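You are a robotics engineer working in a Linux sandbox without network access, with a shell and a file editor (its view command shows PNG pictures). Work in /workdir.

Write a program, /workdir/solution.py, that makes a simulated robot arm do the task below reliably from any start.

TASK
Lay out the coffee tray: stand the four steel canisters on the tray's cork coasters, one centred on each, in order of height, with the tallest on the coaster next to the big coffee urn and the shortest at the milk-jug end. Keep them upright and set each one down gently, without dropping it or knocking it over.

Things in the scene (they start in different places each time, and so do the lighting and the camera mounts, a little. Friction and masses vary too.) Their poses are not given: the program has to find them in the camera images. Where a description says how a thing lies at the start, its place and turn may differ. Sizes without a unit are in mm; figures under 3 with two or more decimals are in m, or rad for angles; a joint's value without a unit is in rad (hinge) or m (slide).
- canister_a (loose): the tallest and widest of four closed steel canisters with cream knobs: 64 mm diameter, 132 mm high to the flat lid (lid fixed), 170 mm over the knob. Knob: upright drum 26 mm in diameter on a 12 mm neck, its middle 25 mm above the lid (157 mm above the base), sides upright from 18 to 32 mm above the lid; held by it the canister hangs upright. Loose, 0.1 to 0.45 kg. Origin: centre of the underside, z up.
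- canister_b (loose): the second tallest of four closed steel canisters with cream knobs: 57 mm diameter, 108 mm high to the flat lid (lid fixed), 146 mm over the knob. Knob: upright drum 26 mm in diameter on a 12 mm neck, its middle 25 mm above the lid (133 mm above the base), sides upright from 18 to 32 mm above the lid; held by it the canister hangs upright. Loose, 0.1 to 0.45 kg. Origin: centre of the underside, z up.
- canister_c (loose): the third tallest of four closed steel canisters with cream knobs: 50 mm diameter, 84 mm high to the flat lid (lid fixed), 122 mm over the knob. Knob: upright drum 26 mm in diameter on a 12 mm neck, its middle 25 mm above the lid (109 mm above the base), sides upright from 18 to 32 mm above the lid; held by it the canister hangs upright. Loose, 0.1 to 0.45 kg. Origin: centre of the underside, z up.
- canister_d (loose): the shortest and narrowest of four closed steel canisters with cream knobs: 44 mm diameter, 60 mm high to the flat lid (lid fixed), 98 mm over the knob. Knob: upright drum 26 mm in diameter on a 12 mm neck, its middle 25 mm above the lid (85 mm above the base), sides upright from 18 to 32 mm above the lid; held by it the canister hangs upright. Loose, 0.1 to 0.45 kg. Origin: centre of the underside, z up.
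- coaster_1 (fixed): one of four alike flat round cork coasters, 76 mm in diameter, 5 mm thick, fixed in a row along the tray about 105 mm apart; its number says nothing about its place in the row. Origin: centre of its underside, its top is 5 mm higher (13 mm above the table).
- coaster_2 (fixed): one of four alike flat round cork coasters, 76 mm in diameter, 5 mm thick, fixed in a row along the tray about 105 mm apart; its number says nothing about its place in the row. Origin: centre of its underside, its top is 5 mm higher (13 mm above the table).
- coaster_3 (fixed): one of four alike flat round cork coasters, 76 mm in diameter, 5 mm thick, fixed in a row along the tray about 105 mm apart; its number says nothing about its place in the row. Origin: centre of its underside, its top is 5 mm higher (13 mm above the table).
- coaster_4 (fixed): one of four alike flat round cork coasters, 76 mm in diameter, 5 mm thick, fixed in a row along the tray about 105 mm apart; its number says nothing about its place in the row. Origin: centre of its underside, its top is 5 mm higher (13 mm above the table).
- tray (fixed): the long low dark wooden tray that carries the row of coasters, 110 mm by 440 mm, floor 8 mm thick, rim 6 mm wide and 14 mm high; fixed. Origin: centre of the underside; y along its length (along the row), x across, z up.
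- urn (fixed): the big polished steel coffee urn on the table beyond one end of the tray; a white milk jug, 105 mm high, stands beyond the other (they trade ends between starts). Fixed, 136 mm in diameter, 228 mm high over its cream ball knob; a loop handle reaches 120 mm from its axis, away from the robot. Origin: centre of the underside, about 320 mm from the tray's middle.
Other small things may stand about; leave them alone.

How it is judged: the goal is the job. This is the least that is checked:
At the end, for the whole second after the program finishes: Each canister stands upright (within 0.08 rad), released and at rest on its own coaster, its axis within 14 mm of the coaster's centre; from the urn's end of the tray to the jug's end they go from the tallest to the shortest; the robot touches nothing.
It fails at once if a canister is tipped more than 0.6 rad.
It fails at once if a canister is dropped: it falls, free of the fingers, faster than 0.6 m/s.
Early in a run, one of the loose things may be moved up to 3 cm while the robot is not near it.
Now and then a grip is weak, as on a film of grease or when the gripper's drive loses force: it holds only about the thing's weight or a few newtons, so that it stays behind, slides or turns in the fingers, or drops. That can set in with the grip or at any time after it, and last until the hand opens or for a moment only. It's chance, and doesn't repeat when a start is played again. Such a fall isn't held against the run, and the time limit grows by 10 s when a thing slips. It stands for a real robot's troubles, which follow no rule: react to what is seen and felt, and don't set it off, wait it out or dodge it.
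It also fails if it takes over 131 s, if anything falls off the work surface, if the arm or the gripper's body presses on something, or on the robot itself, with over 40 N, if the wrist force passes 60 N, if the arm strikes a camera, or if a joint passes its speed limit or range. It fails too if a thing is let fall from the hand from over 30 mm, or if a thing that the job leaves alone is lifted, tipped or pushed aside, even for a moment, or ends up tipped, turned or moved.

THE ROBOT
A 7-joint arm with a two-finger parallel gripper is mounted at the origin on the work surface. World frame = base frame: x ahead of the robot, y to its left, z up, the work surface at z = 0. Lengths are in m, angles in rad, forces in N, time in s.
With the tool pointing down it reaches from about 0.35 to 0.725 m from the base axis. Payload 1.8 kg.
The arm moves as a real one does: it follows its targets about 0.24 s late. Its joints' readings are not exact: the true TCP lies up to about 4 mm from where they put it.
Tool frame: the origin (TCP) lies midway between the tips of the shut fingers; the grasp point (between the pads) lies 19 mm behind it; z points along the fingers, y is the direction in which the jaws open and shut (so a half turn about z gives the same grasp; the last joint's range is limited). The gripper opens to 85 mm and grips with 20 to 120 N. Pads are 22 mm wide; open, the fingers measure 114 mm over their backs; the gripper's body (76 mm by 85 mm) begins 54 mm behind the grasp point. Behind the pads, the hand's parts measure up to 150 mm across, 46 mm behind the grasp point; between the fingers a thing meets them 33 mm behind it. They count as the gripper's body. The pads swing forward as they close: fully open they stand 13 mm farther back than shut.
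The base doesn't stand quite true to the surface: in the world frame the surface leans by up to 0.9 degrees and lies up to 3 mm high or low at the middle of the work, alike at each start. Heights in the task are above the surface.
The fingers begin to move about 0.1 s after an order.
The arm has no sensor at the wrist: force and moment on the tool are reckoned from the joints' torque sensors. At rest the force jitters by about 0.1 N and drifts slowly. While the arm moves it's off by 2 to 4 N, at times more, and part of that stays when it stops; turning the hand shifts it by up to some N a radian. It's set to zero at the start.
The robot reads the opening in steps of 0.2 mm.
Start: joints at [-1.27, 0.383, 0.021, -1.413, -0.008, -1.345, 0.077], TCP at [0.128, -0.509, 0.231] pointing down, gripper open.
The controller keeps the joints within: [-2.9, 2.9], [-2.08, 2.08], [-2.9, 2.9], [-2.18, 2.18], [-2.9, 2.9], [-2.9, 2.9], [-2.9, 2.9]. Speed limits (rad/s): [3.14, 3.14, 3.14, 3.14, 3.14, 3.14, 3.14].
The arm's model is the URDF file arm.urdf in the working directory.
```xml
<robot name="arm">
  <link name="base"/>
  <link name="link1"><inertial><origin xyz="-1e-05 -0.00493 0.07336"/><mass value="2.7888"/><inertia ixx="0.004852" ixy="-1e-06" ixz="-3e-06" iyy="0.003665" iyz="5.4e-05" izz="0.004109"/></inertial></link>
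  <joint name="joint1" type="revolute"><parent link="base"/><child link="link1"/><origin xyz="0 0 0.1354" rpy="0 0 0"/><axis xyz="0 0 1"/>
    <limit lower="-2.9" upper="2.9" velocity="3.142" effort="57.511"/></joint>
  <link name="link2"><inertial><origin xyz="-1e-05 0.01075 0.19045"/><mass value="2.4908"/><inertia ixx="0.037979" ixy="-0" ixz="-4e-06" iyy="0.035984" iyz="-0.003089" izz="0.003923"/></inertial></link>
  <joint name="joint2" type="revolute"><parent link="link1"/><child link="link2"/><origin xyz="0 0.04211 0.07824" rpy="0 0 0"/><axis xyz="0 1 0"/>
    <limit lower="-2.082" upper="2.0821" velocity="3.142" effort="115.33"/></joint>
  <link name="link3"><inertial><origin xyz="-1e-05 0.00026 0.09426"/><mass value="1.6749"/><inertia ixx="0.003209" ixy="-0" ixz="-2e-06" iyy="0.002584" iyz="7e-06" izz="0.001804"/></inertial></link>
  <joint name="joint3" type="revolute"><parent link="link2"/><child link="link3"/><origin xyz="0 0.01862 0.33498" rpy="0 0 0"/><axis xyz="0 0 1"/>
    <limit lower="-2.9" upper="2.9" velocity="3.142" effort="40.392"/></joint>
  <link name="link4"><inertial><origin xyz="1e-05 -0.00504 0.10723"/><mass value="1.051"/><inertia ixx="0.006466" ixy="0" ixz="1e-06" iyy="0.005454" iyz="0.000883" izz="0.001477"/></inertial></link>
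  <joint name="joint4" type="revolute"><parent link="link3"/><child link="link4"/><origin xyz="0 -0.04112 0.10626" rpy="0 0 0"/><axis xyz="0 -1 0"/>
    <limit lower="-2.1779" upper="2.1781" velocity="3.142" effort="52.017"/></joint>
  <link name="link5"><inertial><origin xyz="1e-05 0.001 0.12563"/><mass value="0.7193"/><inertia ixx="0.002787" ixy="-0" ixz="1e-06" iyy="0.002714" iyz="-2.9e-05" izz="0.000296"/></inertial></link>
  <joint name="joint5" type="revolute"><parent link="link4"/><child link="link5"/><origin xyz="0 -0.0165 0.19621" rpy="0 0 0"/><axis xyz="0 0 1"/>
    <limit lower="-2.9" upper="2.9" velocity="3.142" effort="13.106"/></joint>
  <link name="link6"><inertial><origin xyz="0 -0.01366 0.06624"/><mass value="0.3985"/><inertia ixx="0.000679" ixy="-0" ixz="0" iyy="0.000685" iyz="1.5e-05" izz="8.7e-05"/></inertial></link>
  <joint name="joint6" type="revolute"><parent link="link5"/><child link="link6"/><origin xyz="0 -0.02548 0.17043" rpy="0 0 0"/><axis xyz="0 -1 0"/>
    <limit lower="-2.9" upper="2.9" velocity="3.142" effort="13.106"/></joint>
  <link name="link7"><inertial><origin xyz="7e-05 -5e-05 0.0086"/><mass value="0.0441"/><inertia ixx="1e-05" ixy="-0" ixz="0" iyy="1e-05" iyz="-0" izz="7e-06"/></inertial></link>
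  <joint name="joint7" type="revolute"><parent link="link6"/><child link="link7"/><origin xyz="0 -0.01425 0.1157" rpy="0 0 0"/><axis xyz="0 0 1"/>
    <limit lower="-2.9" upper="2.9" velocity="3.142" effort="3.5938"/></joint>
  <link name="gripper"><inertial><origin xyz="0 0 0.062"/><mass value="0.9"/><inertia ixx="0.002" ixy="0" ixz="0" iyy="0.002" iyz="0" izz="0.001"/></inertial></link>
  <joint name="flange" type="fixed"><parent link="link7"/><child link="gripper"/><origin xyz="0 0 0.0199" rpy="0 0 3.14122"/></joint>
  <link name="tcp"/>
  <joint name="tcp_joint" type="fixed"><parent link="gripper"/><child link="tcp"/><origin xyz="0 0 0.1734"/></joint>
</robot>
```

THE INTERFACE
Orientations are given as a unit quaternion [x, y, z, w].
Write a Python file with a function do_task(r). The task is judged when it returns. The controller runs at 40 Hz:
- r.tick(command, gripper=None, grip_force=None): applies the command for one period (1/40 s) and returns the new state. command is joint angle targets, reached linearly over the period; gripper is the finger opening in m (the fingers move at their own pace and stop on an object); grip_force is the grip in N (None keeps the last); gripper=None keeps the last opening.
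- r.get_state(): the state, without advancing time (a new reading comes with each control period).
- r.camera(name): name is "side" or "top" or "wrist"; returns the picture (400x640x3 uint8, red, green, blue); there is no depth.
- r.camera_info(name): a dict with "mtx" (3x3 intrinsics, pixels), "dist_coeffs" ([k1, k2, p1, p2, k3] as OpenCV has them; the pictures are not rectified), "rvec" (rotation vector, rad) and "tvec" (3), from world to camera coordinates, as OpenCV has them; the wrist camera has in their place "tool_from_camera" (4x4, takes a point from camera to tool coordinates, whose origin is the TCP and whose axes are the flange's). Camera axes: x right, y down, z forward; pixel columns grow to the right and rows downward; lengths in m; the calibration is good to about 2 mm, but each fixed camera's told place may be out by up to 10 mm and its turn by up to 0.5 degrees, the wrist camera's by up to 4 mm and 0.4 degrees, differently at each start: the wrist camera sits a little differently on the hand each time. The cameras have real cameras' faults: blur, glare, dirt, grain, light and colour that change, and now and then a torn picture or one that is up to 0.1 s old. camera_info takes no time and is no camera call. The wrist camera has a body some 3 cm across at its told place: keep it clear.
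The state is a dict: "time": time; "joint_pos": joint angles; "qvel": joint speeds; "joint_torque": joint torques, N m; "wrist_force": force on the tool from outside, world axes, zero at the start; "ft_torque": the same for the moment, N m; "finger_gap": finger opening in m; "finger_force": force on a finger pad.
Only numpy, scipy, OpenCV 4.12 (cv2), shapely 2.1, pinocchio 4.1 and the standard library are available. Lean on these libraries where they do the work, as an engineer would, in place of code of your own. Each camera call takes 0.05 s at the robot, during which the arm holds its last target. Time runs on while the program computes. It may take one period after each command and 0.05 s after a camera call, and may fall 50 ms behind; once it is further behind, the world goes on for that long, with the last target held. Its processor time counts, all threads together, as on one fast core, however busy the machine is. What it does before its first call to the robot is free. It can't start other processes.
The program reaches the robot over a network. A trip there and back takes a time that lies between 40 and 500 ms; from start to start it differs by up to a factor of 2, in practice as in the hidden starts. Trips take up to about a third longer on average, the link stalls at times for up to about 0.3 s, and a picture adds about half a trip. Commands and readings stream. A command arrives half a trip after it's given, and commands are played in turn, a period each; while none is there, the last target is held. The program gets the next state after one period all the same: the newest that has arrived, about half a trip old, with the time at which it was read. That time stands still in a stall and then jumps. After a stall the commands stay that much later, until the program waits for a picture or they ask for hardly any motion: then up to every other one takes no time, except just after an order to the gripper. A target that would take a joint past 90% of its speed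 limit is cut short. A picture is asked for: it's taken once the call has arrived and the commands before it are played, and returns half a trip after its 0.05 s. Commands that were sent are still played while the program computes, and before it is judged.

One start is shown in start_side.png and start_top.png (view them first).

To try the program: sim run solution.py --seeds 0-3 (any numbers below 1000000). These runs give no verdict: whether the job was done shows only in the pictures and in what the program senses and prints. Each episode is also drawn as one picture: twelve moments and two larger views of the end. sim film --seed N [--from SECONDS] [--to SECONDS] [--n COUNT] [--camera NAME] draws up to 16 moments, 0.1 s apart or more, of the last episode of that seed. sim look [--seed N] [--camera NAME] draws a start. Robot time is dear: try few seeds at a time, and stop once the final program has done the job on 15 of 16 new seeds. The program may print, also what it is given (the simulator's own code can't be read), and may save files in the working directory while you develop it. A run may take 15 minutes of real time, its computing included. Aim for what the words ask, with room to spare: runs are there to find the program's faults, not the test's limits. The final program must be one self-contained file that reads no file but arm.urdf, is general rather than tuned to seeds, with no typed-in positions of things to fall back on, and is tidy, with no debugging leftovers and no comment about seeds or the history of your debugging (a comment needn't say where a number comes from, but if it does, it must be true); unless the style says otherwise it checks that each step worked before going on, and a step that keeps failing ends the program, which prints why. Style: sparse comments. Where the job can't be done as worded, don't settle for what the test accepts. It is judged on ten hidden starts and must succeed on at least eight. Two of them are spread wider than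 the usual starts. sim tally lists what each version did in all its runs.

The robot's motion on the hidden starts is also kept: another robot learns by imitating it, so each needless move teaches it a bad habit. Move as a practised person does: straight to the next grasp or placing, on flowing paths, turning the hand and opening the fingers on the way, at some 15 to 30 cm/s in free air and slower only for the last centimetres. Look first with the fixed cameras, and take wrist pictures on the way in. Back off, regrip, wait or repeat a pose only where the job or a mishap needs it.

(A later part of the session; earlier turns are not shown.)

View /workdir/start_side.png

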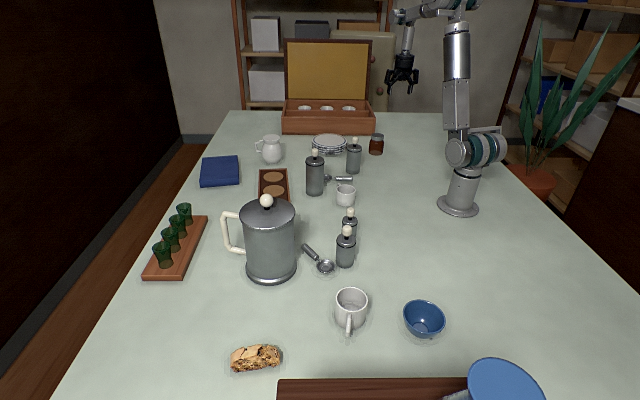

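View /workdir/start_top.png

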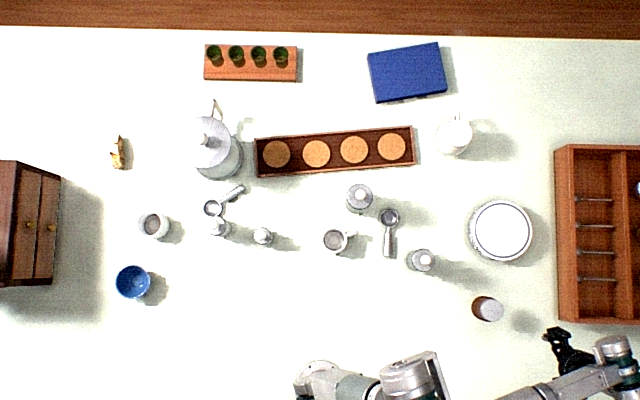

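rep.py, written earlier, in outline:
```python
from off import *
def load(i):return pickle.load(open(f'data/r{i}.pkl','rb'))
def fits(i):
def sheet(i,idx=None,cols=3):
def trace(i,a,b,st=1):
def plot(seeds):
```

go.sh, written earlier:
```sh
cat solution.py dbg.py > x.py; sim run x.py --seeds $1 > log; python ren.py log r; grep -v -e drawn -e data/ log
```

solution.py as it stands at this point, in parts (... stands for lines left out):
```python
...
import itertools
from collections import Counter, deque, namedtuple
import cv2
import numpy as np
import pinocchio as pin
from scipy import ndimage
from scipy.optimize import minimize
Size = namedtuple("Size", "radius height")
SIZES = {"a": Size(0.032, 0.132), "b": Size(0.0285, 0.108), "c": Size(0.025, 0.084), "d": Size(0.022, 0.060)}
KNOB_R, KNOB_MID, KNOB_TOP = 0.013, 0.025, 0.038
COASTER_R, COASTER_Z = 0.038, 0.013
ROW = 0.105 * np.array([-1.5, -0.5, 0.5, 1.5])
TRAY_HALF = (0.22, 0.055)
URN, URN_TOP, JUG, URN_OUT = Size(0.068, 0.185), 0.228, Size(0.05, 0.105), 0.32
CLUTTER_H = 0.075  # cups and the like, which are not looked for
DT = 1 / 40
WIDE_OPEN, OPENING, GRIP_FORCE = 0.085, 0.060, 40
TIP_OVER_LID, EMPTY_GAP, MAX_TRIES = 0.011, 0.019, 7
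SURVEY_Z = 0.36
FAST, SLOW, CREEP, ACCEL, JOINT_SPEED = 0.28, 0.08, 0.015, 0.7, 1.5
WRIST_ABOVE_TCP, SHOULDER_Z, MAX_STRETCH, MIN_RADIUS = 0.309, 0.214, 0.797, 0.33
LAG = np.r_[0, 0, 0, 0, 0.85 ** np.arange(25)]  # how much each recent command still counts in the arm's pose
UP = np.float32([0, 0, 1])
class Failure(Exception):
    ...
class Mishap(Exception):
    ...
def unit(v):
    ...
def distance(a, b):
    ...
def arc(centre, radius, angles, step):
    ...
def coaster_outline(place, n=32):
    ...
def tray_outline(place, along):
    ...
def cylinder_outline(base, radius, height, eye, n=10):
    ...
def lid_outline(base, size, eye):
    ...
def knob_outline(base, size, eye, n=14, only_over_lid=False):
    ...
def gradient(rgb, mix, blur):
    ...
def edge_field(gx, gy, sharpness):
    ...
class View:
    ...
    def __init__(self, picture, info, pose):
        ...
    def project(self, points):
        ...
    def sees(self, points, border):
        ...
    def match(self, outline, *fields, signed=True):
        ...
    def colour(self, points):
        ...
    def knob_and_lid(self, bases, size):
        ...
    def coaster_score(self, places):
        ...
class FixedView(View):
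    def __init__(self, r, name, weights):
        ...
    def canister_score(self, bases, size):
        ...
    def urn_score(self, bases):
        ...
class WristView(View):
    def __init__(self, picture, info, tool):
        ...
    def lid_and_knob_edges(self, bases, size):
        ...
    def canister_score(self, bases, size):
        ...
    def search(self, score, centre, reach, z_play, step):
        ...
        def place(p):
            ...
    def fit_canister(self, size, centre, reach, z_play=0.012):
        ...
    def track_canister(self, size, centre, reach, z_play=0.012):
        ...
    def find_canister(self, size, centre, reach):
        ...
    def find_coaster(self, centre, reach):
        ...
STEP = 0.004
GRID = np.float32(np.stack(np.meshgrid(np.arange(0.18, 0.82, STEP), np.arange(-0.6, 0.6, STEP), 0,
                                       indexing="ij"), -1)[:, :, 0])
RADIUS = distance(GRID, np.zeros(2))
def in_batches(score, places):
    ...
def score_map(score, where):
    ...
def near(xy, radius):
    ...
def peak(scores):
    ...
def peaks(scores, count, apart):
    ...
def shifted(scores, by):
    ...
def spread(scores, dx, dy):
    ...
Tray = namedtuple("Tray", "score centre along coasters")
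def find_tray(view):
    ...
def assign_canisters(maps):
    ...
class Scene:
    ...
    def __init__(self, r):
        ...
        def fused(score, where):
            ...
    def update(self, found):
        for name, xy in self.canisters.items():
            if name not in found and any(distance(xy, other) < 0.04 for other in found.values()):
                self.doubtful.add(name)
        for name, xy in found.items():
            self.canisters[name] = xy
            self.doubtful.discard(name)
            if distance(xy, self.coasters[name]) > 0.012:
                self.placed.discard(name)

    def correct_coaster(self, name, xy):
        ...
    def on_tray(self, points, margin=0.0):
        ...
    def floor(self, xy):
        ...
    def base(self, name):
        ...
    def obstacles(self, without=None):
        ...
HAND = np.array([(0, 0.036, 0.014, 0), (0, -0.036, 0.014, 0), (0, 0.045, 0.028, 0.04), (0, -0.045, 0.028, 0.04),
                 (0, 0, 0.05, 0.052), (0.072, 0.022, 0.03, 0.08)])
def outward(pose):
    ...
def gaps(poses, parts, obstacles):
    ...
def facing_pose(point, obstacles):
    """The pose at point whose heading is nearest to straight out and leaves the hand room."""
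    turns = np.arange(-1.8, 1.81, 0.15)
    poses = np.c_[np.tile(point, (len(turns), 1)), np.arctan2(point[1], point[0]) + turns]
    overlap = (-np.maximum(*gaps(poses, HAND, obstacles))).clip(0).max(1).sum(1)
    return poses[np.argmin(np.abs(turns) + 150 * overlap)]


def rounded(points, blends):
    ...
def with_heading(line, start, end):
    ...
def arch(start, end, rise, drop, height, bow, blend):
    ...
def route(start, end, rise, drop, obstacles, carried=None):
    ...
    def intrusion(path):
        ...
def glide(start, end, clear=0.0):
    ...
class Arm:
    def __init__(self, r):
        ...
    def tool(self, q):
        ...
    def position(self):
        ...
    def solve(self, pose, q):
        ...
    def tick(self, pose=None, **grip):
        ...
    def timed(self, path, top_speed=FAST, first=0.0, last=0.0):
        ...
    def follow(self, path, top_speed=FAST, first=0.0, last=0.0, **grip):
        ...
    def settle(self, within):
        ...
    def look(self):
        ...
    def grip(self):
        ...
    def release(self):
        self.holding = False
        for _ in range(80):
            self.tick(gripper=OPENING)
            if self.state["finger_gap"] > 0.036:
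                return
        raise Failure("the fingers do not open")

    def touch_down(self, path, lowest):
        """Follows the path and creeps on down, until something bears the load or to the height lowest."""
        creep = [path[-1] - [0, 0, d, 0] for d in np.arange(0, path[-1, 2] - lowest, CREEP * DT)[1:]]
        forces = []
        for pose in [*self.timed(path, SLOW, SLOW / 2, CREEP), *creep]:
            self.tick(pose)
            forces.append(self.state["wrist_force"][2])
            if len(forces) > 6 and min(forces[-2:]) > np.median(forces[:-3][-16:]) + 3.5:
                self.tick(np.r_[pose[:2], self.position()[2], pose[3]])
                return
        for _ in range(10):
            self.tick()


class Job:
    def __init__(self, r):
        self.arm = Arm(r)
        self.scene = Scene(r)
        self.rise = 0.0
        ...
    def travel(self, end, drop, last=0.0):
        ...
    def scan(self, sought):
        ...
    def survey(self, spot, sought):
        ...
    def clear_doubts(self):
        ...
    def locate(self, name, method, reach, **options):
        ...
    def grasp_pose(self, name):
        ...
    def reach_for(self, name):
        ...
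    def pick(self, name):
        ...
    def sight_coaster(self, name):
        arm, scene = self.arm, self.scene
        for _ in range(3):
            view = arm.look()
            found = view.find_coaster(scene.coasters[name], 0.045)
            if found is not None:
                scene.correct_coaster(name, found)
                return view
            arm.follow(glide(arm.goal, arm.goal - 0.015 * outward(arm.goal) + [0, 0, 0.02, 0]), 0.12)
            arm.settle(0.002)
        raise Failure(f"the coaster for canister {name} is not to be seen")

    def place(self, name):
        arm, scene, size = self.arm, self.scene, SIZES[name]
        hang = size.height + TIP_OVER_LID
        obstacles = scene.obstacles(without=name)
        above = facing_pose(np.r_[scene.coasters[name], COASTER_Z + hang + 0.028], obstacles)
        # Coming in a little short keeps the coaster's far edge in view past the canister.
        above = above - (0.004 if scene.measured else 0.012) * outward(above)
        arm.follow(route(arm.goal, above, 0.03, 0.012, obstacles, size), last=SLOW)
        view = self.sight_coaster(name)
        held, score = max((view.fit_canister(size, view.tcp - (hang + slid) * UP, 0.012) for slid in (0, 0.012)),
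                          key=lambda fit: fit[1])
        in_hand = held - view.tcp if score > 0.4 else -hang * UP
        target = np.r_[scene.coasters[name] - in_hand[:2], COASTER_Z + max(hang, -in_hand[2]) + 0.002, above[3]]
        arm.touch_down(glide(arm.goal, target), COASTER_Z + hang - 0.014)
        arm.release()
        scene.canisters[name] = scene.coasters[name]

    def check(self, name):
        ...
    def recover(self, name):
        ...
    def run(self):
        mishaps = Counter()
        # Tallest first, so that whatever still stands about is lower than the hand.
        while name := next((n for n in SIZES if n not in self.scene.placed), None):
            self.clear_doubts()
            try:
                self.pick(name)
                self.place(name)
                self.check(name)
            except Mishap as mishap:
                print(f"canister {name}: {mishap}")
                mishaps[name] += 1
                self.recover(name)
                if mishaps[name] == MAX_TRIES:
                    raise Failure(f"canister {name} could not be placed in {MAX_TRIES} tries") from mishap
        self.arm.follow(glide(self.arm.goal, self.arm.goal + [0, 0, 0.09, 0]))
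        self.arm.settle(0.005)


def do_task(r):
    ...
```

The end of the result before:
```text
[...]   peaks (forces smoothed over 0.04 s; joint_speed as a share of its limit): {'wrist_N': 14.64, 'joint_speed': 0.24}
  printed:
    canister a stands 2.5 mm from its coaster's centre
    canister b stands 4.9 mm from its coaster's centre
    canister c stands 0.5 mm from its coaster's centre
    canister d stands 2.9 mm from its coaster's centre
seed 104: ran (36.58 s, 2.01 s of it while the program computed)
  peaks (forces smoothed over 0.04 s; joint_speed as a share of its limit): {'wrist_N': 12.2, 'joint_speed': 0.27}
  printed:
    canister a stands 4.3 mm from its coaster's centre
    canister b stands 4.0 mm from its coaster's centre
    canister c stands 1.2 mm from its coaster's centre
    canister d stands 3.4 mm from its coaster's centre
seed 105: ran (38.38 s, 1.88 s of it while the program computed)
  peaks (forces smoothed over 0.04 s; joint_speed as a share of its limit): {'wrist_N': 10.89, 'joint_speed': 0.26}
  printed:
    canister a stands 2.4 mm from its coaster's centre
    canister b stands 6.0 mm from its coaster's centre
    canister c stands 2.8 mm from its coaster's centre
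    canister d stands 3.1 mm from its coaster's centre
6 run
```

```bash
cd /workdir; python - <<'E'
exec(open('ed.py').read())
between("    def touch_down","        for _ in range(10):",'''    def touch_down(self, path, lowest):
        """Follows the path and creeps on down, until something bears the load or to the height lowest."""
        creep = [path[-1] - [0, 0, d, 0] for d in np.arange(0, path[-1, 2] - lowest, CREEP * DT)[1:]]
        forces = []
        for pose in [*self.timed(path, SLOW, SLOW / 2, CREEP), *creep]:
            self.tick(pose)
            forces.append(self.state["wrist_force"][2])
            height = self.position()[2]
            # Well above the expected height it takes more force to count as contact.
            threshold = 3.5 if height < path[-1, 2] + 0.003 else 9
            if len(forces) > 6 and min(forces[-2:]) > np.median(forces[:-3][-20:]) + threshold:
                self.tick(np.r_[pose[:2], height, pose[3]])
                return
''')
rep('''            if distance(xy, self.coasters[name]) > 0.012:
                self.placed.discard(name)
''','''            off_centre = distance(xy, self.coasters[name])
            if off_centre > 0.012:
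                self.placed.discard(name)
            elif off_centre < 0.005 and name in self.measured:
                self.placed.add(name)
''')
rep("arm.settle(0.002)","arm.settle(0.003)")
between("        while name := next(","            try:",'''        while len(self.scene.placed) < len(SIZES):
            if self.scene.doubtful:
                self.clear_doubts()
                continue
            name = next(n for n in SIZES if n not in self.scene.placed)
''')
save()
E
cat > t18.py <<'E'
from rep import *
import solution as S
for i in [4,5,6,7,8,9,10,11,100,101,102,103,104,105]:
  d=load(i);o=[]
  for k,e in enumerate(d['ev']):
    if e[0]=='touch_down':
      end=[x for x in d['ev'][k:] if x[0]=='release'][0][1];F=[s['wrist_force'][2] for _,_,s in d['log'][e[1]:end]]
      x=[min(F[j-2:j])-np.median(F[:j-3][-20:]) for j in range(7,len(F)-9)];o.append(round(max(x),1))
  print(i,o,end='; ')
print()
rng=np.random.default_rng(1);res=[]
for trial in range(150):
    sc=Scene.__new__(Scene)
    while 1:
        c=np.array([rng.uniform(.54,.71),rng.uniform(-.15,.15)]);h=np.pi/2+rng.uniform(-.25,.25)+np.pi*rng.integers(2);al=np.array([np.cos(h),np.sin(h)])
        if max(np.hypot(*(c+s*al)) for s in ROW)<.73:break
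    sc.centre,sc.along,sc.urn,sc.jug=c,al,c-.32*al,c+.32*al;sc.coasters=dict(zip(SIZES,[c+s*al for s in ROW]));sc.placed=set();sc.canisters={}
    for n,z in SIZES.items():
        while 1:
            p=np.array([rng.uniform(.26,.58),rng.uniform(-.45,.45)])
            if .36<np.hypot(*p)<.7 and not sc.on_tray(p,z.radius+.015) and p[0]<c[0]-(p[1]-c[1])*-al[0]/al[1] and distance(p,sc.urn)>.068+z.radius+.02 and distance(p,sc.jug)>.06+z.radius and all(distance(p,q)>z.radius+SIZES[m].radius+.018 for m,q in sc.canisters.items()):break
        sc.canisters[n]=p
    class R(Fake):
        def __init__(s):s.Q=[]
        def camera_info(s,n):return None
        def tick(s,q,**k):s.Q.append(q);return {'finger_gap':.06}
    r=R();a=Arm(r);rise=0
    def true_obs(w):
        o=[(*sc.urn,.068,.2),(*sc.urn,.016,.228),(*sc.jug,.045,.105)]
        for n,z in SIZES.items():
            if n!=w:b=sc.base(n);o+=[(*b[:2],z.radius,b[2]+z.height),(*b[:2],.013,b[2]+z.height+.038)]
        return np.array(o)
    def go(path,w,parts,tag):
        t=a.timed(path,last=SLOW);q0=a.q;r.Q=[q0]
        for p in t:a.tick(p)
        L=[t[0]]
        for p in list(t)+[t[-1]]*15:L.append(L[-1]+.15*(p-L[-1]))
        g=np.maximum(*gaps(np.array(L),parts,true_obs(w))).min()
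        res.append((g,np.abs(np.diff(r.Q,axis=0)).max()*40,path[:,2].max(),np.linalg.norm(np.diff(path[:,:2],axis=0),axis=1).sum()/distance(path[0],path[-1]),trial,tag))
    try:
      for n,z in SIZES.items():
        g=facing_pose(sc.base(n)+(z.height+.011)*UP,sc.obstacles(n));H=HAND.copy();H[-1,3]=.12
        t0=time.process_time();p=route(a.goal,g+[0,0,.05,0],rise,.02,sc.obstacles());go(np.vstack([p,glide(p[-1],g)[1:]]),n,H,'to '+n)
        ab=facing_pose(np.r_[sc.coasters[n],.013+z.height+.011+.028],sc.obstacles(n));e=ab-[0,0,.028,0];ab=ab-.008*outward(ab)
        p=route(a.goal,ab,.03,.012,sc.obstacles(n),z);go(np.vstack([p,glide(p[-1],e)[1:]]),n,np.vstack([H,(0,0,z.radius,-z.height-.011)]),'carry '+n)
        sc.canisters[n]=sc.coasters[n];sc.placed.add(n);rise=.02
    except Failure as f:print(trial,n,f,sc.canisters[n],sc.coasters[n],sc.urn)
print('clearance',[(round(x[0],3),*x[4:]) for x in sorted(res)[:10]]);print('joint speed',max(x[1] for x in res),'z',np.percentile([x[2] for x in res],[50,90,100]),'detour',np.percentile([x[3] for x in res],[50,90,99,100]))
E
OMP_NUM_THREADS=1 python t18.py
```

```text
4 [np.float64(0.8), np.float64(0.6), np.float64(0.1), np.float64(1.8)]; 5 [np.float64(1.1), np.float64(1.6), np.float64(0.9), np.float64(1.0)]; 6 [np.float64(1.4), np.float64(1.1), np.float64(0.4), np.float64(1.5)]; 7 [np.float64(1.1), np.float64(0.9), np.float64(1.4), np.float64(1.0)]; 8 [np.float64(0.7), np.float64(1.2), np.float64(1.2), np.float64(1.2)]; 9 [np.float64(0.4), np.float64(0.7), np.float64(0.3), np.float64(0.5)]; 10 [np.float64(1.1), np.float64(0.8), np.float64(0.8), np.float64(-0.0)]; 11 [np.float64(0.9), np.float64(0.7), np.float64(1.1), np.float64(0.9)]; 100 [np.float64(1.1), np.float64(1.0), np.float64(1.1), np.float64(1.6)]; 101 [np.float64(1.4), np.float64(0.9), np.float64(1.0), np.float64(0.5)]; 102 [np.float64(1.6), np.float64(0.4), np.float64(1.2), np.float64(0.2)]; 103 [np.float64(0.3), np.float64(0.7), np.float64(0.9), np.float64(0.9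)]; 104 [np.float64(0.8), np.float64(1.0), np.float64(0.3), np.float64(0.3)]; 105 [np.float64(0.8), np.float64(0.8), np.float64(1.3), np.float64(3.5)]; 
clearance [(np.float64(-0.006), 33, 'carry d'), (np.float64(-0.006), 33, 'to d'), (np.float64(-0.001), 144, 'to b'), (np.float64(-0.0), 115, 'to c'), (np.float64(-0.0), 144, 'carry b'), (np.float64(0.0), 115, 'carry c'), (np.float64(0.001), 3, 'to c'), (np.float64(0.001), 3, 'carry c'), (np.float64(0.002), 36, 'to a'), (np.float64(0.003), 36, 'carry a')]
joint speed 1.5029920658935847 z [0.207 0.248 0.339] detour [1.005 1.056 1.235 1.605]
```

```bash
cd /workdir; python - <<'E'
exec(open('ed.py').read())
rep("clip(0).max(1).sum(1)","clip(0).sum((1, 2))")
save()
E
OMP_NUM_THREADS=1 python t18.py | tail -2;  sh go.sh 3,15,21 || true; python -c "
from rep import *
plot([3,15,21]);[slips(i) for i in(3,15,21)]"; cp pics/$(ls -t pics | grep 'film.*_15.png' | head -1) pics/b.png
```

View /workdir/pics/b.png

```bash
cd /workdir; cat solution.py
```

```text
clearance [(np.float64(-0.008), 33, 'carry d'), (np.float64(-0.007), 33, 'to d'), (np.float64(-0.001), 3, 'carry c'), (np.float64(-0.001), 144, 'to b'), (np.float64(-0.0), 3, 'to c'), (np.float64(-0.0), 144, 'carry b'), (np.float64(0.002), 36, 'to a'), (np.float64(0.003), 36, 'carry a'), (np.float64(0.003), 60, 'carry d'), (np.float64(0.003), 60, 'to d')]
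joint speed 1.5045308882670483 z [0.207 0.248 0.351] detour [1.005 1.058 1.235 1.605]
seed 3: ran (39.98 s, 2.38 s of it while the program computed)
  peaks (forces smoothed over 0.04 s; joint_speed as a share of its limit): {'wrist_N': 11.33, 'joint_speed': 0.29}
  printed:
    canister a stands 4.4 mm from its coaster's centre
    canister b stands 6.0 mm from its coaster's centre
    canister c stands 1.4 mm from its coaster's centre
    canister d stands 1.7 mm from its coaster's centre
seed 15: ran (38.57 s, 2.02 s of it while the program computed)
  peaks (forces smoothed over 0.04 s; joint_speed as a share of its limit): {'wrist_N': 17.88, 'joint_speed': 0.29}
  printed:
    canister a stands 3.8 mm from its coaster's centre
    canister b stands 1.4 mm from its coaster's centre
    canister c stands 2.6 mm from its coaster's centre
    canister d stands 1.4 mm from its coaster's centre
seed 21: ran (38.0 s, 2.49 s of it while the program computed)
  peaks (forces smoothed over 0.04 s; joint_speed as a share of its limit): {'wrist_N': 19.56, 'joint_speed': 0.23}
  printed:
    canister a stands 6.2 mm from its coaster's centre
    canister b stands 4.9 mm from its coaster's centre
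    canister c stands 3.1 mm from its coaster's centre
    canister d stands 3.4 mm from its coaster's centre
3 run
```

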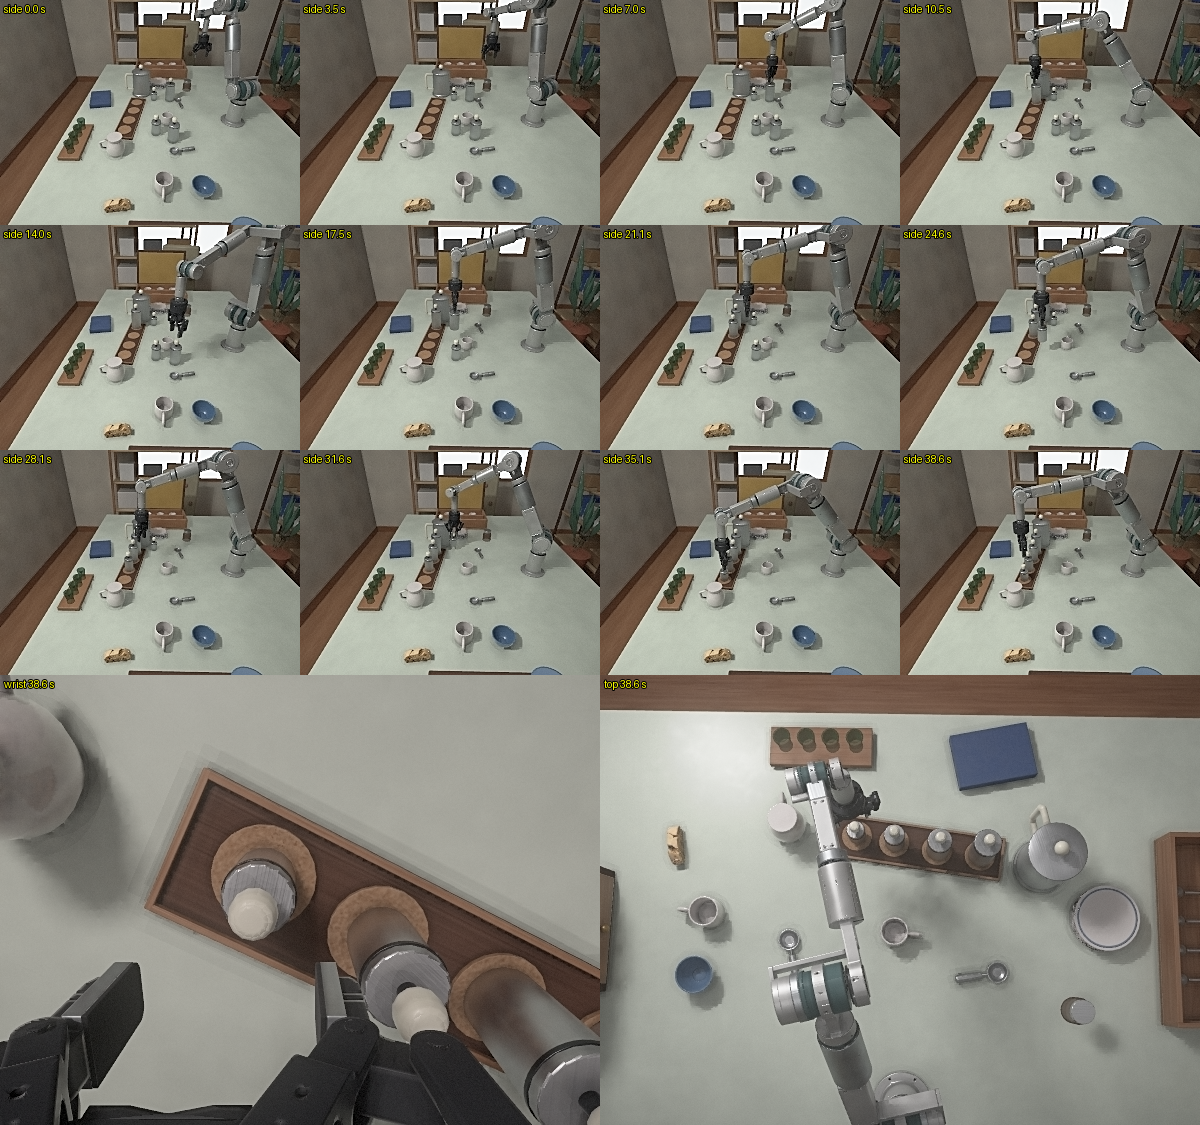

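```text
"""Stand four canisters on the tray's coasters, the tallest next to the urn."""
import itertools
from collections import Counter, deque, namedtuple

import cv2
import numpy as np
import pinocchio as pin
from scipy import ndimage
from scipy.optimize import minimize

Size = namedtuple("Size", "radius height")
SIZES = {"a": Size(0.032, 0.132), "b": Size(0.0285, 0.108), "c": Size(0.025, 0.084), "d": Size(0.022, 0.060)}
KNOB_R, KNOB_MID, KNOB_TOP = 0.013, 0.025, 0.038
COASTER_R, COASTER_Z = 0.038, 0.013
ROW = 0.105 * np.array([-1.5, -0.5, 0.5, 1.5])
TRAY_HALF = (0.22, 0.055)
URN, URN_TOP, JUG, URN_OUT = Size(0.068, 0.185), 0.228, Size(0.05, 0.105), 0.32
CLUTTER_H = 0.075  # cups and the like, which are not looked for

DT = 1 / 40
WIDE_OPEN, OPENING, GRIP_FORCE = 0.085, 0.060, 40
TIP_OVER_LID, EMPTY_GAP, MAX_TRIES = 0.011, 0.019, 7
SURVEY_Z = 0.36
FAST, SLOW, CREEP, ACCEL, JOINT_SPEED = 0.28, 0.08, 0.015, 0.7, 1.5
WRIST_ABOVE_TCP, SHOULDER_Z, MAX_STRETCH, MIN_RADIUS = 0.309, 0.214, 0.797, 0.33
LAG = np.r_[0, 0, 0, 0, 0.85 ** np.arange(25)]  # how much each recent command still counts in the arm's pose
UP = np.float32([0, 0, 1])


class Failure(Exception):
    pass


class Mishap(Exception):
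    pass


def unit(v):
    return v / (np.linalg.norm(v, axis=-1, keepdims=True) + 1e-9)


def distance(a, b):
    return np.hypot(a[..., 0] - b[..., 0], a[..., 1] - b[..., 1])


# Outlines: points and edge steps for a batch of places, with the darker side on the same hand.

def arc(centre, radius, angles, step):
    c, s = np.cos(angles), np.sin(angles)
    points = centre[:, None] + radius * np.stack([c, s, 0 * c], -1)
    return points, np.stack([-s * step, c * step, 0 * c], -1) * radius + 0 * points


def coaster_outline(place, n=32):
    step = 2 * np.pi / n
    return arc(place + COASTER_Z * UP, COASTER_R, np.float32([np.arange(n) * step]), step)


def tray_outline(place, along):
    along = np.float32([*along, 0])
    corners = [i * TRAY_HALF[0] * along + j * TRAY_HALF[1] * np.cross(UP, along)
               for i, j in ((1, 1), (1, -1), (-1, -1), (-1, 1))]
    points, steps = [], []
    for a, b, n in zip(corners, np.roll(corners, -1, 0), (4, 10, 4, 10)):
        points += [a + (b - a) * (k + 0.5) / n for k in range(n)]
        steps += [(b - a) / n] * n
    return place[:, None] + 0.008 * UP + np.float32(points), np.float32(steps)


def cylinder_outline(base, radius, height, eye, n=10):
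    to_eye = eye - base
    facing = np.arctan2(to_eye[:, 1:2], to_eye[:, :1])
    half = np.arccos(np.minimum(1, radius / (np.hypot(to_eye[:, :1], to_eye[:, 1:2]) + 1e-9)))
    u = np.float32((np.arange(n) + 0.5) / n * 2 - 1)
    parts = [arc(base, radius, facing + half * u, 2 * half / n),
             arc(base + height * UP, radius, facing + np.pi + (np.pi - half) * u, 2 * (np.pi - half) / n)]
    for side in (1, -1):
        points = arc(base, radius, facing + side * half, 0)[0] + (u[::2, None] + 1 + 1 / n) / 2 * height * UP
        parts.append((points, (half[..., None] > 0) * UP * (side * height * 2 / n) + 0 * points))
    points, steps = (np.concatenate(p, 1) for p in zip(*parts))
    return points, -steps


def lid_outline(base, size, eye):
    return cylinder_outline(base + (size.height - 0.012) * UP, size.radius + 0.0007, 0.010, eye, 16)


def knob_outline(base, size, eye, n=14, only_over_lid=False):
    centre = base + (size.height + KNOB_MID) * UP
    ray = unit(eye - centre)[:, None]
    e1 = unit(np.cross(UP, ray))
    e2 = np.cross(ray, e1)
    a = np.float32((np.arange(n) + 0.25) * 2 * np.pi / n)[:, None]
    normal = np.cos(a) * e1 + np.sin(a) * e2
    points = centre[:, None] + 0.0055 * (unit(normal * (1 - UP)) + np.sign(normal) * UP) + 0.007 * normal
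    steps = (np.cos(a) * e2 - np.sin(a) * e1) * (KNOB_R * 2 * np.pi / n)
    if only_over_lid:
        behind = points - ray * (points[..., 2:] - base[:, None, 2:] - size.height) / ray[..., 2:]
        steps = steps * (distance(behind, base[:, None]) < size.radius)[..., None]
    return points, steps


def gradient(rgb, mix, blur):
    grey = cv2.GaussianBlur(rgb @ np.float32(mix), (0, 0), blur)
    return cv2.Scharr(grey, -1, 1, 0, scale=1 / 32), cv2.Scharr(grey, -1, 0, 1, scale=1 / 32)


def edge_field(gx, gy, sharpness):
    """Gradients that saturate at unit length where they stand out from noise and their surroundings."""
    size = cv2.magnitude(gx, gy)
    floor = 0.3 + 2 * float(np.median(size[::4, ::4])) + sharpness * cv2.blur(size, (9, 9))
    scale = cv2.magnitude(size, floor)
    return cv2.merge([gx / scale, gy / scale])


class View:
    """A rectified picture and the pose of its camera."""

    def __init__(self, picture, info, pose):
        self.eye = np.float32(pose[:3, 3])
        self.to_pixels = info["mtx"] @ np.linalg.inv(pose)[:3]
        self.rgb = np.float32(cv2.undistort(picture, info["mtx"], info["dist_coeffs"]))
        self.smooth = cv2.GaussianBlur(self.rgb, (0, 0), 1.2)
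        self.table = np.percentile(self.smooth[100:360:4, 160:480:4], 65, (0, 1)).astype(np.float32)

    def project(self, points):
        px = cv2.perspectiveTransform(np.float32(points).reshape(1, -1, 3), self.to_pixels)
        return px.reshape(*points.shape[:-1], 2)

    def sees(self, points, border):
        px = self.project(points)
        return ((px > border) & (px < np.array(self.rgb.shape[1::-1]) - border)).all(-1)

    def match(self, outline, *fields, signed=True):
        """How well the outline runs along edges, up to 1."""
        points, steps = outline
        px = self.project(points)
        d = self.project(points + 0.05 * steps) - px
        length = np.hypot(d[..., 0], d[..., 1])
        edges = [cv2.remap(field, px, None, cv2.INTER_LINEAR) for field in fields]
        agree = np.array([e[..., 0] * d[..., 1] - e[..., 1] * d[..., 0] for e in edges]) / (length + 1e-9)
        agree = (agree if signed else np.abs(agree)).max(0)
        return (agree * agree * agree * length).sum(-1) / (length.sum(-1) + 1e-9)

    def colour(self, points):
        """Mean log colour of each group of points, relative to the table's."""
        rgb = cv2.remap(self.smooth, self.project(points), None, cv2.INTER_LINEAR)
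        return np.log((rgb + 5) / (self.table + 5)).mean(1).T

    def knob_and_lid(self, bases, size):
        to_eye = self.eye - bases
        angles = np.arctan2(to_eye[:, 1:2], to_eye[:, :1]) + np.float32([-1.3, -0.65, 0, 0.65, 1.3])
        return (self.colour(bases[:, None] + (size.height + 0.028) * UP),
                self.colour(arc(bases + size.height * UP, 0.75 * size.radius, angles, 0)[0]))

    def coaster_score(self, places):
        return self.match(coaster_outline(places), self.warm)


class FixedView(View):
    def __init__(self, r, name, weights):
        info = r.camera_info(name)
        T = np.eye(4)
        T[:3, :3], T[:3, 3] = cv2.Rodrigues(info["rvec"])[0], info["tvec"]
        picture = cv2.addWeighted(r.camera(name), 0.5, r.camera(name), 0.5, 0)
        super().__init__(picture, info, np.linalg.inv(T))
        self.warm = edge_field(*gradient(self.rgb, (0.6, 0.3, 0.1), 1.0), 0.4)
        self.weights = np.float32(weights)

    def canister_score(self, bases, size):
        knob, lid = self.knob_and_lid(bases, size)
        cream = knob[0] - knob[2]
        too_colourful = np.clip(np.abs(lid[0] - lid[2]) - 0.12, 0, 0.5) + np.clip(cream - 0.4, 0, 0.5)
        body_edge = self.match(cylinder_outline(bases, *size, self.eye), self.warm)
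        knob_edge = self.match(knob_outline(bases, size, self.eye, only_over_lid=True), self.warm)
        return self.weights @ [body_edge, knob_edge, np.minimum(body_edge, knob_edge),
                               self.match(lid_outline(bases, size, self.eye), self.warm, signed=False),
                               self.match(knob_outline(bases, size, self.eye), self.warm, signed=False),
                               np.clip(knob[0] - lid[0], -0.3, 0.6), np.clip(knob[0], -1, 0.1),
                               np.clip(cream, -0.2, 0.12), -too_colourful]

    def urn_score(self, bases):
        return self.match(cylinder_outline(bases, URN.radius - 0.002, URN.height, self.eye), self.warm)


class WristView(View):
    def __init__(self, picture, info, tool):
        super().__init__(picture, info, tool @ info["tool_from_camera"])
        self.grey = edge_field(*gradient(self.rgb, (-0.3, 2.3, -1), 1.6), 0.7)
        self.warm = edge_field(*gradient(self.rgb, (2.5, 0, -2), 1.6), 0.7)
        self.tcp = tool[:3, 3]

    def lid_and_knob_edges(self, bases, size):
        return (self.match(lid_outline(bases, size, self.eye), self.grey, self.warm, signed=False),
                self.match(knob_outline(bases, size, self.eye, 20, only_over_lid=True), self.warm))

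    def canister_score(self, bases, size):
        lid, knob_on_lid = self.lid_and_knob_edges(bases, size)
        knob = self.match(knob_outline(bases, size, self.eye, 20), self.grey, self.warm, signed=False)
        return lid + (knob + knob_on_lid) / 2

    def search(self, score, centre, reach, z_play, step):
        """The best-scoring place within reach of centre, and its score."""
        offsets = np.arange(-reach, reach + step / 2, step)
        grid = np.stack(np.meshgrid(offsets, offsets, 0), -1).reshape(-1, 3)
        grid = np.float32(grid[np.linalg.norm(grid, axis=1) <= reach] + centre)
        start = np.float64(grid[in_batches(score, grid).argmax()])
        # The third unknown runs along the line of sight, which keeps the three apart.
        sight = (self.eye - start) / (self.eye[2] - start[2])

        def place(p):
            return start + [p[0], p[1], 0] + z_play * np.tanh(p[2] / 0.005) * sight

        fit = minimize(lambda p: -score(np.float32([place(p)]))[0], np.zeros(3), method="Nelder-Mead",
                       options=dict(initial_simplex=np.eye(4, 3, -1) * 0.0012, xatol=2e-4, fatol=1, maxfev=70))
        return place(fit.x), -fit.fun

    def fit_canister(self, size, centre, reach, z_play=0.012):
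        step = (self.eye[2] - centre[2] - size.height) / 90
        return self.search(lambda p: self.canister_score(p, size), centre, reach, z_play, step)

    def track_canister(self, size, centre, reach, z_play=0.012):
        """The base of a canister that is known to be about there, and may be partly hidden."""
        place, score = self.fit_canister(size, centre, reach, z_play)
        return place if score > 0.4 else None

    def find_canister(self, size, centre, reach):
        """The base of a canister in plain view, if it is of this size."""
        place, score = self.fit_canister(size, centre, reach)
        lid_edge, knob_edge = self.lid_and_knob_edges(np.float32([place]), size)
        knob, lid = (colour[0] - colour[2] for colour in self.knob_and_lid(np.float32([place]), size))
        cream_on_steel = max(0.015, lid + 0.06) < knob < 0.3
        if not (cream_on_steel and score > 0.5 and knob_edge > 0.15 and lid_edge > max(0.2, 0.55 * knob_edge)):
            return None
        sight = (self.eye - place - size.height * UP) / (self.eye[2] - place[2] - size.height)
        for rival in SIZES.values():
            if score < 1.05 and 0 < abs(rival.height - size.height) < 0.03:
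                same_spot = np.r_[place[:2] + (rival.height - size.height) * sight[:2], centre[2]]
                if self.fit_canister(rival, same_spot, 0.008)[1] > score:
                    return None
        return place

    def find_coaster(self, centre, reach):
        place, score = self.search(self.coaster_score, np.r_[centre, 0], reach, 0.0, 0.003)
        return place[:2] if score > 0.12 else None


# The first look: score maps over the table, from the fixed cameras.

STEP = 0.004
GRID = np.float32(np.stack(np.meshgrid(np.arange(0.18, 0.82, STEP), np.arange(-0.6, 0.6, STEP), 0,
                                       indexing="ij"), -1)[:, :, 0])
RADIUS = distance(GRID, np.zeros(2))


def in_batches(score, places):
    return np.concatenate([score(p) for p in np.array_split(places, len(places) // 1500 + 1)])


def score_map(score, where):
    scores = np.zeros(where.shape, np.float32)
    if where.any():
        scores[where] = in_batches(score, GRID[where])
    return scores


def near(xy, radius):
    return distance(GRID, xy) < radius


def peak(scores):
    i = np.unravel_index(scores.argmax(), scores.shape)
    return np.float64(GRID[i][:2]), float(scores[i])


def peaks(scores, count, apart):
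    found = []
    for _ in range(count):
        found.append(peak(scores))
        scores = scores * ~near(found[-1][0], apart)
    return found


def shifted(scores, by):
    return cv2.warpAffine(scores, np.float32([[1, 0, by[1] / STEP], [0, 1, by[0] / STEP]]), scores.shape[::-1])


def spread(scores, dx, dy):
    """The best score within dx, dy of each place, discounted with distance."""
    for axis, reach in enumerate((dx, dy)):
        discount = -0.15 * np.linspace(-1, 1, 2 * round(reach / STEP) + 1) ** 2
        scores = ndimage.grey_dilation(scores, structure=np.expand_dims(discount, 1 - axis))
    return scores


Tray = namedtuple("Tray", "score centre along coasters")


def find_tray(view):
    """The best fit of the row of coasters, the tray's rim and the urn beyond one end."""
    ahead = (GRID[..., 0] > 0.35) & (RADIUS < 0.9)
    redness = score_map(lambda p: np.float32([1, 0, -1]) @ view.colour(p[:, None]), ahead)
    discs = score_map(view.coaster_score, ndimage.binary_dilation(redness > 0.2, iterations=2))
    loose = spread(discs, 0.008, 0.012)
    fits = []
    for heading in np.pi / 2 + np.arange(-0.6, 0.6, 0.02):
        along = np.array([np.cos(heading), np.sin(heading)])
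        row = sum(shifted(loose, s * along) for s in ROW).ravel() / len(ROW)
        best = np.flatnonzero(row >= max(0.1, 0.75 * row.max()))[:2000]
        if not len(best):
            continue
        centres = GRID.reshape(-1, 3)[best]
        scores = row[best] + view.match(tray_outline(centres, along), view.warm)
        fits += [(score, np.float64(centre[:2]), along) for score, centre in zip(scores, centres) if score > 0.3]
    trays = []
    for score, centre, along in sorted(fits, key=lambda fit: -fit[0])[:600]:
        if len(trays) < 3 and all(np.linalg.norm(centre - t.centre) > 0.04 for t in trays):
            urn = max(score_map(view.urn_score, near(centre + s * along, 0.03)).max() for s in (-URN_OUT, URN_OUT))
            coasters = [peak(discs * near(centre + s * along, 0.02)) for s in ROW]
            trays.append(Tray(score + urn, centre, along, coasters))
    return max(trays, key=lambda t: t.score, default=Tray(0, None, None, []))


def assign_canisters(maps):
    """The best place for each size, no two alike, and whether any rival choice comes close."""
    choices = [c for c in itertools.product(*(peaks(m, 5, 0.03) for m in maps))
               if all(distance(p[0], q[0]) > 0.055 for p, q in itertools.combinations(c, 2))]
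    if not choices:
        raise Failure("the fixed cameras do not show four canisters")
    choices.sort(key=lambda c: -sum(score for _, score in c))
< truncated lines 331-490 >
...   for bow in (0, 0.04, -0.04, 0.08, -0.08, 0.13, -0.13, 0.2, -0.2):
        for height, blend in itertools.product(lowest + np.arange(0, 0.2, 0.012), (0.12, 0.05)):
            path = arch(start, end, rise, drop, height, bow, blend)
            length = np.linalg.norm(np.diff(path[:, :3], axis=0), axis=1).sum() + 0.5 * (height - lowest)
            if length > best[0]:
                break
            depth = intrusion(path[::2])
            if length + 30 * depth < best[0]:
                best = (length + 30 * depth, depth, path)
    if best[1] > 0.02:
        raise Failure("no clear path for the hand")
    return best[2]


def glide(start, end, clear=0.0):
    """A short move that is done with going sideways while still clear above the end."""
    u = np.linspace(0, 1, 24)[:, None]
    v = np.minimum(1, u / 0.75)
    if not clear:
        path = start + (end - start) * v * v * (3 - 2 * v)
        path[:, 2:3] = start[2] + (end[2] - start[2]) * u
        return path
    corner = np.r_[end[:2], end[2] + clear]
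    blend = (0.5 * np.linalg.norm(corner - start[:3]), 0.5 * clear)
    return with_heading(rounded(np.array([start[:3], corner, end[:3]]), [blend]), start, end)


class Arm:
    def __init__(self, r):
        self.model = pin.buildModelFromUrdf("arm.urdf")
        self.data = self.model.createData()
        self.frame = self.model.getFrameId("tcp")
        self.r = r
        self.camera = r.camera_info("wrist")
        self.state = r.get_state()
        self.q = np.array(self.state["joint_pos"])
        tool = self.tool(self.q)
        self.goal = np.r_[tool[:3, 3], np.arctan2(tool[1, 0], tool[0, 0])]
        self.sent = deque([self.q] * len(LAG), len(LAG))
        self.holding = False

    def tool(self, q):
        pin.framesForwardKinematics(self.model, self.data, q)
        return self.data.oMf[self.frame].homogeneous.copy()

    def position(self):
        return self.tool(self.state["joint_pos"])[:3, 3]

    def solve(self, pose, q):
        c, s = np.cos(pose[3]), np.sin(pose[3])
        wanted = np.array([[c, s, 0], [s, -c, 0], [0, 0, -1]])
        moving = [0, 1, 3, 4, 5, 6]
        q = q.copy()
        for _ in range(2):
            tool = self.tool(q)
            error = np.r_[pose[:3] - tool[:3, 3], pin.log3(wanted @ tool[:3, :3].T)]
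            J = pin.computeFrameJacobian(self.model, self.data, q, self.frame, pin.LOCAL_WORLD_ALIGNED)[:, moving]
            q[moving] += np.linalg.solve(J.T @ J + 1e-5 * np.eye(6), J.T @ error)
        if np.linalg.norm(error[:3]) > 0.003 or (np.abs(q) > self.model.upperPositionLimit - 0.02).any():
            raise Failure(f"{pose[:3].round(3)} is out of reach")
        return q

    def tick(self, pose=None, **grip):
        if pose is not None:
            self.q, self.goal = self.solve(pose, self.q), pose
        self.state = self.r.tick(self.q, **grip)
        self.sent.appendleft(self.q)
        if self.holding and self.state["finger_gap"] < EMPTY_GAP:
            self.holding = False
            raise Mishap("it slipped out of the fingers")

    def timed(self, path, top_speed=FAST, first=0.0, last=0.0):
        """One pose per period along the path, from speed first to speed last."""
        steps = np.diff(path[:, :3], axis=0)
        ds = np.linalg.norm(steps, axis=1) + 1e-6
        joints = list(itertools.accumulate(path[1:], lambda q, pose: self.solve(pose, q), initial=self.q))
        by_joints = JOINT_SPEED * ds / (np.abs(np.diff(joints, axis=0)).max(1) + 1e-9)
        bend = np.linalg.norm(np.diff(unit(steps), axis=0), axis=1) / ds[1:]
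        limit = np.minimum(np.sqrt(ACCEL / (bend + 1e-6)), np.minimum(by_joints[1:], top_speed))
        speed = np.r_[first, limit, last]
        for i in range(len(ds)):
            speed[i + 1] = min(speed[i + 1], np.sqrt(speed[i] ** 2 + 2 * ACCEL * ds[i]))
        for i in reversed(range(len(ds))):
            speed[i] = min(speed[i], np.sqrt(speed[i + 1] ** 2 + ACCEL * ds[i]))
        times = np.r_[0, (2 * ds / (speed[1:] + speed[:-1])).cumsum()]
        ticks = np.linspace(0, times[-1], int(times[-1] / DT) + 2)[1:]
        return np.stack([np.interp(ticks, times, x) for x in path.T], -1)

    def follow(self, path, top_speed=FAST, first=0.0, last=0.0, **grip):
        for pose in self.timed(path, top_speed, first, last):
            self.tick(pose, **grip)

    def settle(self, within):
        for _ in range(60):
            if np.linalg.norm(self.position() - self.goal[:3]) < within:
                return
            self.tick()
        raise Failure("the arm does not reach its target")

    def look(self):
        # The picture dates from between two readings; the arm's lag tells where between.
        before = self.state["joint_pos"]
        picture = self.r.camera("wrist")
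        self.state = self.r.get_state()
        change = self.state["joint_pos"] - before
        expected = np.average(self.sent, 0, LAG)
        share = np.clip((expected - before) @ change / (change @ change + 1e-9), 0, 1)
        self.sent.extendleft([self.q] * 6)
        return WristView(picture, self.camera, self.tool(before + share * change))

    def grip(self):
        """Closes on a knob, and returns a picture taken as the pads arrive."""
        for _ in range(60):
            self.tick(gripper=0.0, grip_force=GRIP_FORCE)
            if self.state["finger_gap"] < 0.042:
                break
        view = self.look()
        for _ in range(40):
            before = self.state
            self.tick()
            if self.state["time"] > before["time"] and abs(self.state["finger_gap"] - before["finger_gap"]) < 0.0003:
                break
        if abs(self.state["finger_gap"] - 2 * KNOB_R) > 0.006:
            raise Mishap("the fingers did not close on its knob")
        self.holding = True
        return view

    def release(self):
        self.holding = False
        for _ in range(80):
            self.tick(gripper=OPENING)
            if self.state["finger_gap"] > 0.036:
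                return
        raise Failure("the fingers do not open")

    def touch_down(self, path, lowest):
        """Follows the path and creeps on down, until something bears the load or to the height lowest."""
        creep = [path[-1] - [0, 0, d, 0] for d in np.arange(0, path[-1, 2] - lowest, CREEP * DT)[1:]]
        forces = []
        for pose in [*self.timed(path, SLOW, SLOW / 2, CREEP), *creep]:
            self.tick(pose)
            forces.append(self.state["wrist_force"][2])
            height = self.position()[2]
            # Well above the expected height it takes more force to count as contact.
            threshold = 3.5 if height < path[-1, 2] + 0.003 else 9
            if len(forces) > 6 and min(forces[-2:]) > np.median(forces[:-3][-20:]) + threshold:
                self.tick(np.r_[pose[:2], height, pose[3]])
                return
        for _ in range(10):
            self.tick()


class Job:
    def __init__(self, r):
        self.arm = Arm(r)
        self.scene = Scene(r)
        self.rise = 0.0
        self.opening = WIDE_OPEN

    def travel(self, end, drop, last=0.0):
        path = route(self.arm.goal, end, self.rise, drop, self.scene.obstacles())
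        self.arm.follow(path, last=last, gripper=self.opening)
        self.rise = 0.0

    def scan(self, sought):
        """Looks for the sought canisters all over one wrist picture, and for the rest where they should be."""
        scene = self.scene
        self.arm.settle(0.006)
        view = self.arm.look()
        found = {}
        for name, size in SIZES.items():
            where = view.sees(GRID + size.height * UP, 25) & (RADIUS < 0.78)
            if name not in sought & scene.doubtful:
                where &= near(scene.canisters[name], 0.07)
            knobs = score_map(lambda p: view.match(knob_outline(p, size, view.eye, 10, True), view.warm), where)
            scores = score_map(lambda p: view.canister_score(p, size), ndimage.maximum_filter(knobs, 3) > 0.1)
            for xy, score in peaks(scores, 3, 0.03):
                floor = scene.floor(xy)
                place = view.find_canister(size, floor, 0.008) if score > 0.25 else None
                if (place is not None and abs(place[2] - floor[2]) < 0.011
                        and all(distance(place, other) > 0.04 for other in found.values())):
                    found[name] = place[:2]
                    break
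        scene.update(found)

    def survey(self, spot, sought):
        self.travel(np.r_[spot, SURVEY_Z, np.arctan2(spot[1], spot[0])], 0)
        self.scan(sought)

    def clear_doubts(self):
        """Looks from above where the doubtful canisters may be, then over the whole reach."""
        arm, scene = self.arm, self.scene
        for name in sorted(scene.doubtful, key=lambda n: distance(scene.canisters[n], arm.goal)):
            if name in scene.doubtful:
                xy = scene.canisters[name]
                self.survey(unit(xy) * np.clip(np.hypot(*xy), 0.48, 0.6), {name})
        spots = [radius * np.array([np.cos(b), np.sin(b)]) for radius in (0.45, 0.6) for b in (-0.7, 0, 0.7)]
        while scene.doubtful and spots:
            spots.sort(key=lambda spot: -distance(spot, arm.goal))
            self.survey(spots.pop(), set(SIZES))
        if scene.doubtful:
            raise Failure(f"canister {', '.join(sorted(scene.doubtful))} is not to be seen standing upright")

    def locate(self, name, method, reach, **options):
        place = method(SIZES[name], self.scene.base(name), reach, **options)
        if place is None:
            self.scene.doubtful.add(name)
            raise Mishap("it is not where it was expected")
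        self.scene.canisters[name] = place[:2]

    def grasp_pose(self, name):
        point = self.scene.base(name) + (SIZES[name].height + TIP_OVER_LID) * UP
        return facing_pose(point, self.scene.obstacles(without=name))

    def reach_for(self, name):
        """Brings the open fingers round the knob."""
        arm, scene = self.arm, self.scene
        grasp = self.grasp_pose(name)
        if distance(arm.goal, grasp) > (0.05 if arm.goal[2] > grasp[2] + 0.035 else 0.016):
            self.travel(grasp + [0, 0, 0.05, 0], 0.02, last=SLOW)
            self.locate(name, arm.look().find_canister, 0.055)
            grasp = self.grasp_pose(name)
        self.rise = 0.02
        aside = distance(arm.goal, grasp) > 0.012 and arm.goal[2] > grasp[2] + 0.035
        arm.follow(glide(arm.goal, grasp, 0.035 * aside), 0.15, first=SLOW / 2)
        arm.settle(0.012)
        self.locate(name, arm.look().track_canister, 0.036)
        if distance(scene.canisters[name], grasp) > 0.004:
            arm.follow(glide(grasp, np.r_[scene.canisters[name], grasp[2:]]), 0.12)
            arm.settle(0.008)

    def pick(self, name):
        arm, scene = self.arm, self.scene
        self.reach_for(name)
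        self.opening = OPENING
        view = arm.grip()
        place = view.track_canister(SIZES[name], scene.base(name), 0.016)
        if place is not None:
            scene.canisters[name] = place[:2]
            if abs((place - view.tcp)[:2] @ outward(arm.goal)[:2]) > 0.007:
                raise Mishap("its knob is at the edge of the pads")
        for other in SIZES.keys() - scene.placed - {name}:
            if view.sees(scene.base(other) + SIZES[other].height * UP, 25):
                place = view.find_canister(SIZES[other], scene.base(other), 0.045)
                if place is not None:
                    scene.canisters[other] = place[:2]

    def sight_coaster(self, name):
        arm, scene = self.arm, self.scene
        for _ in range(3):
            view = arm.look()
            found = view.find_coaster(scene.coasters[name], 0.045)
            if found is not None:
                scene.correct_coaster(name, found)
                return view
            arm.follow(glide(arm.goal, arm.goal - 0.015 * outward(arm.goal) + [0, 0, 0.02, 0]), 0.12)
            arm.settle(0.003)
        raise Failure(f"the coaster for canister {name} is not to be seen")

    def place(self, name):
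        arm, scene, size = self.arm, self.scene, SIZES[name]
        hang = size.height + TIP_OVER_LID
        obstacles = scene.obstacles(without=name)
        above = facing_pose(np.r_[scene.coasters[name], COASTER_Z + hang + 0.028], obstacles)
        # Coming in a little short keeps the coaster's far edge in view past the canister.
        above = above - (0.004 if scene.measured else 0.012) * outward(above)
        arm.follow(route(arm.goal, above, 0.03, 0.012, obstacles, size), last=SLOW)
        view = self.sight_coaster(name)
        held, score = max((view.fit_canister(size, view.tcp - (hang + slid) * UP, 0.012) for slid in (0, 0.012)),
                          key=lambda fit: fit[1])
        in_hand = held - view.tcp if score > 0.4 else -hang * UP
        target = np.r_[scene.coasters[name] - in_hand[:2], COASTER_Z + max(hang, -in_hand[2]) + 0.002, above[3]]
        arm.touch_down(glide(arm.goal, target), COASTER_Z + hang - 0.014)
        arm.release()
        scene.canisters[name] = scene.coasters[name]

    def check(self, name):
        scene = self.scene
        view = self.arm.look()
        self.locate(name, view.track_canister, 0.025, z_play=0.005)
        coaster = view.find_coaster(scene.coasters[name], 0.01)
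        error = distance(scene.canisters[name], scene.coasters[name] if coaster is None else coaster)
        if error > 0.008:
            raise Mishap(f"it stands {1000 * error:.0f} mm off centre")
        scene.placed.add(name)
        print(f"canister {name} stands {1000 * error:.1f} mm from its coaster's centre")

    def recover(self, name):
        arm, scene = self.arm, self.scene
        lost = arm.state["finger_gap"] < EMPTY_GAP
        if lost:
            scene.canisters[name] = arm.position()[:2]
            scene.doubtful.add(name)
        arm.release()
        if lost:
            self.scan({name})

    def run(self):
        mishaps = Counter()
        # Tallest first, so that whatever still stands about is lower than the hand.
        while len(self.scene.placed) < len(SIZES):
            if self.scene.doubtful:
                self.clear_doubts()
                continue
            name = next(n for n in SIZES if n not in self.scene.placed)
            try:
                self.pick(name)
                self.place(name)
                self.check(name)
            except Mishap as mishap:
                print(f"canister {name}: {mishap}")
                mishaps[name] += 1
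                self.recover(name)
                if mishaps[name] == MAX_TRIES:
                    raise Failure(f"canister {name} could not be placed in {MAX_TRIES} tries") from mishap
        self.arm.follow(glide(self.arm.goal, self.arm.goal + [0, 0, 0.09, 0]))
        self.arm.settle(0.005)


def do_task(r):
    try:
        Job(r).run()
    except Failure as failure:
        print(f"stopped: {failure}")
```

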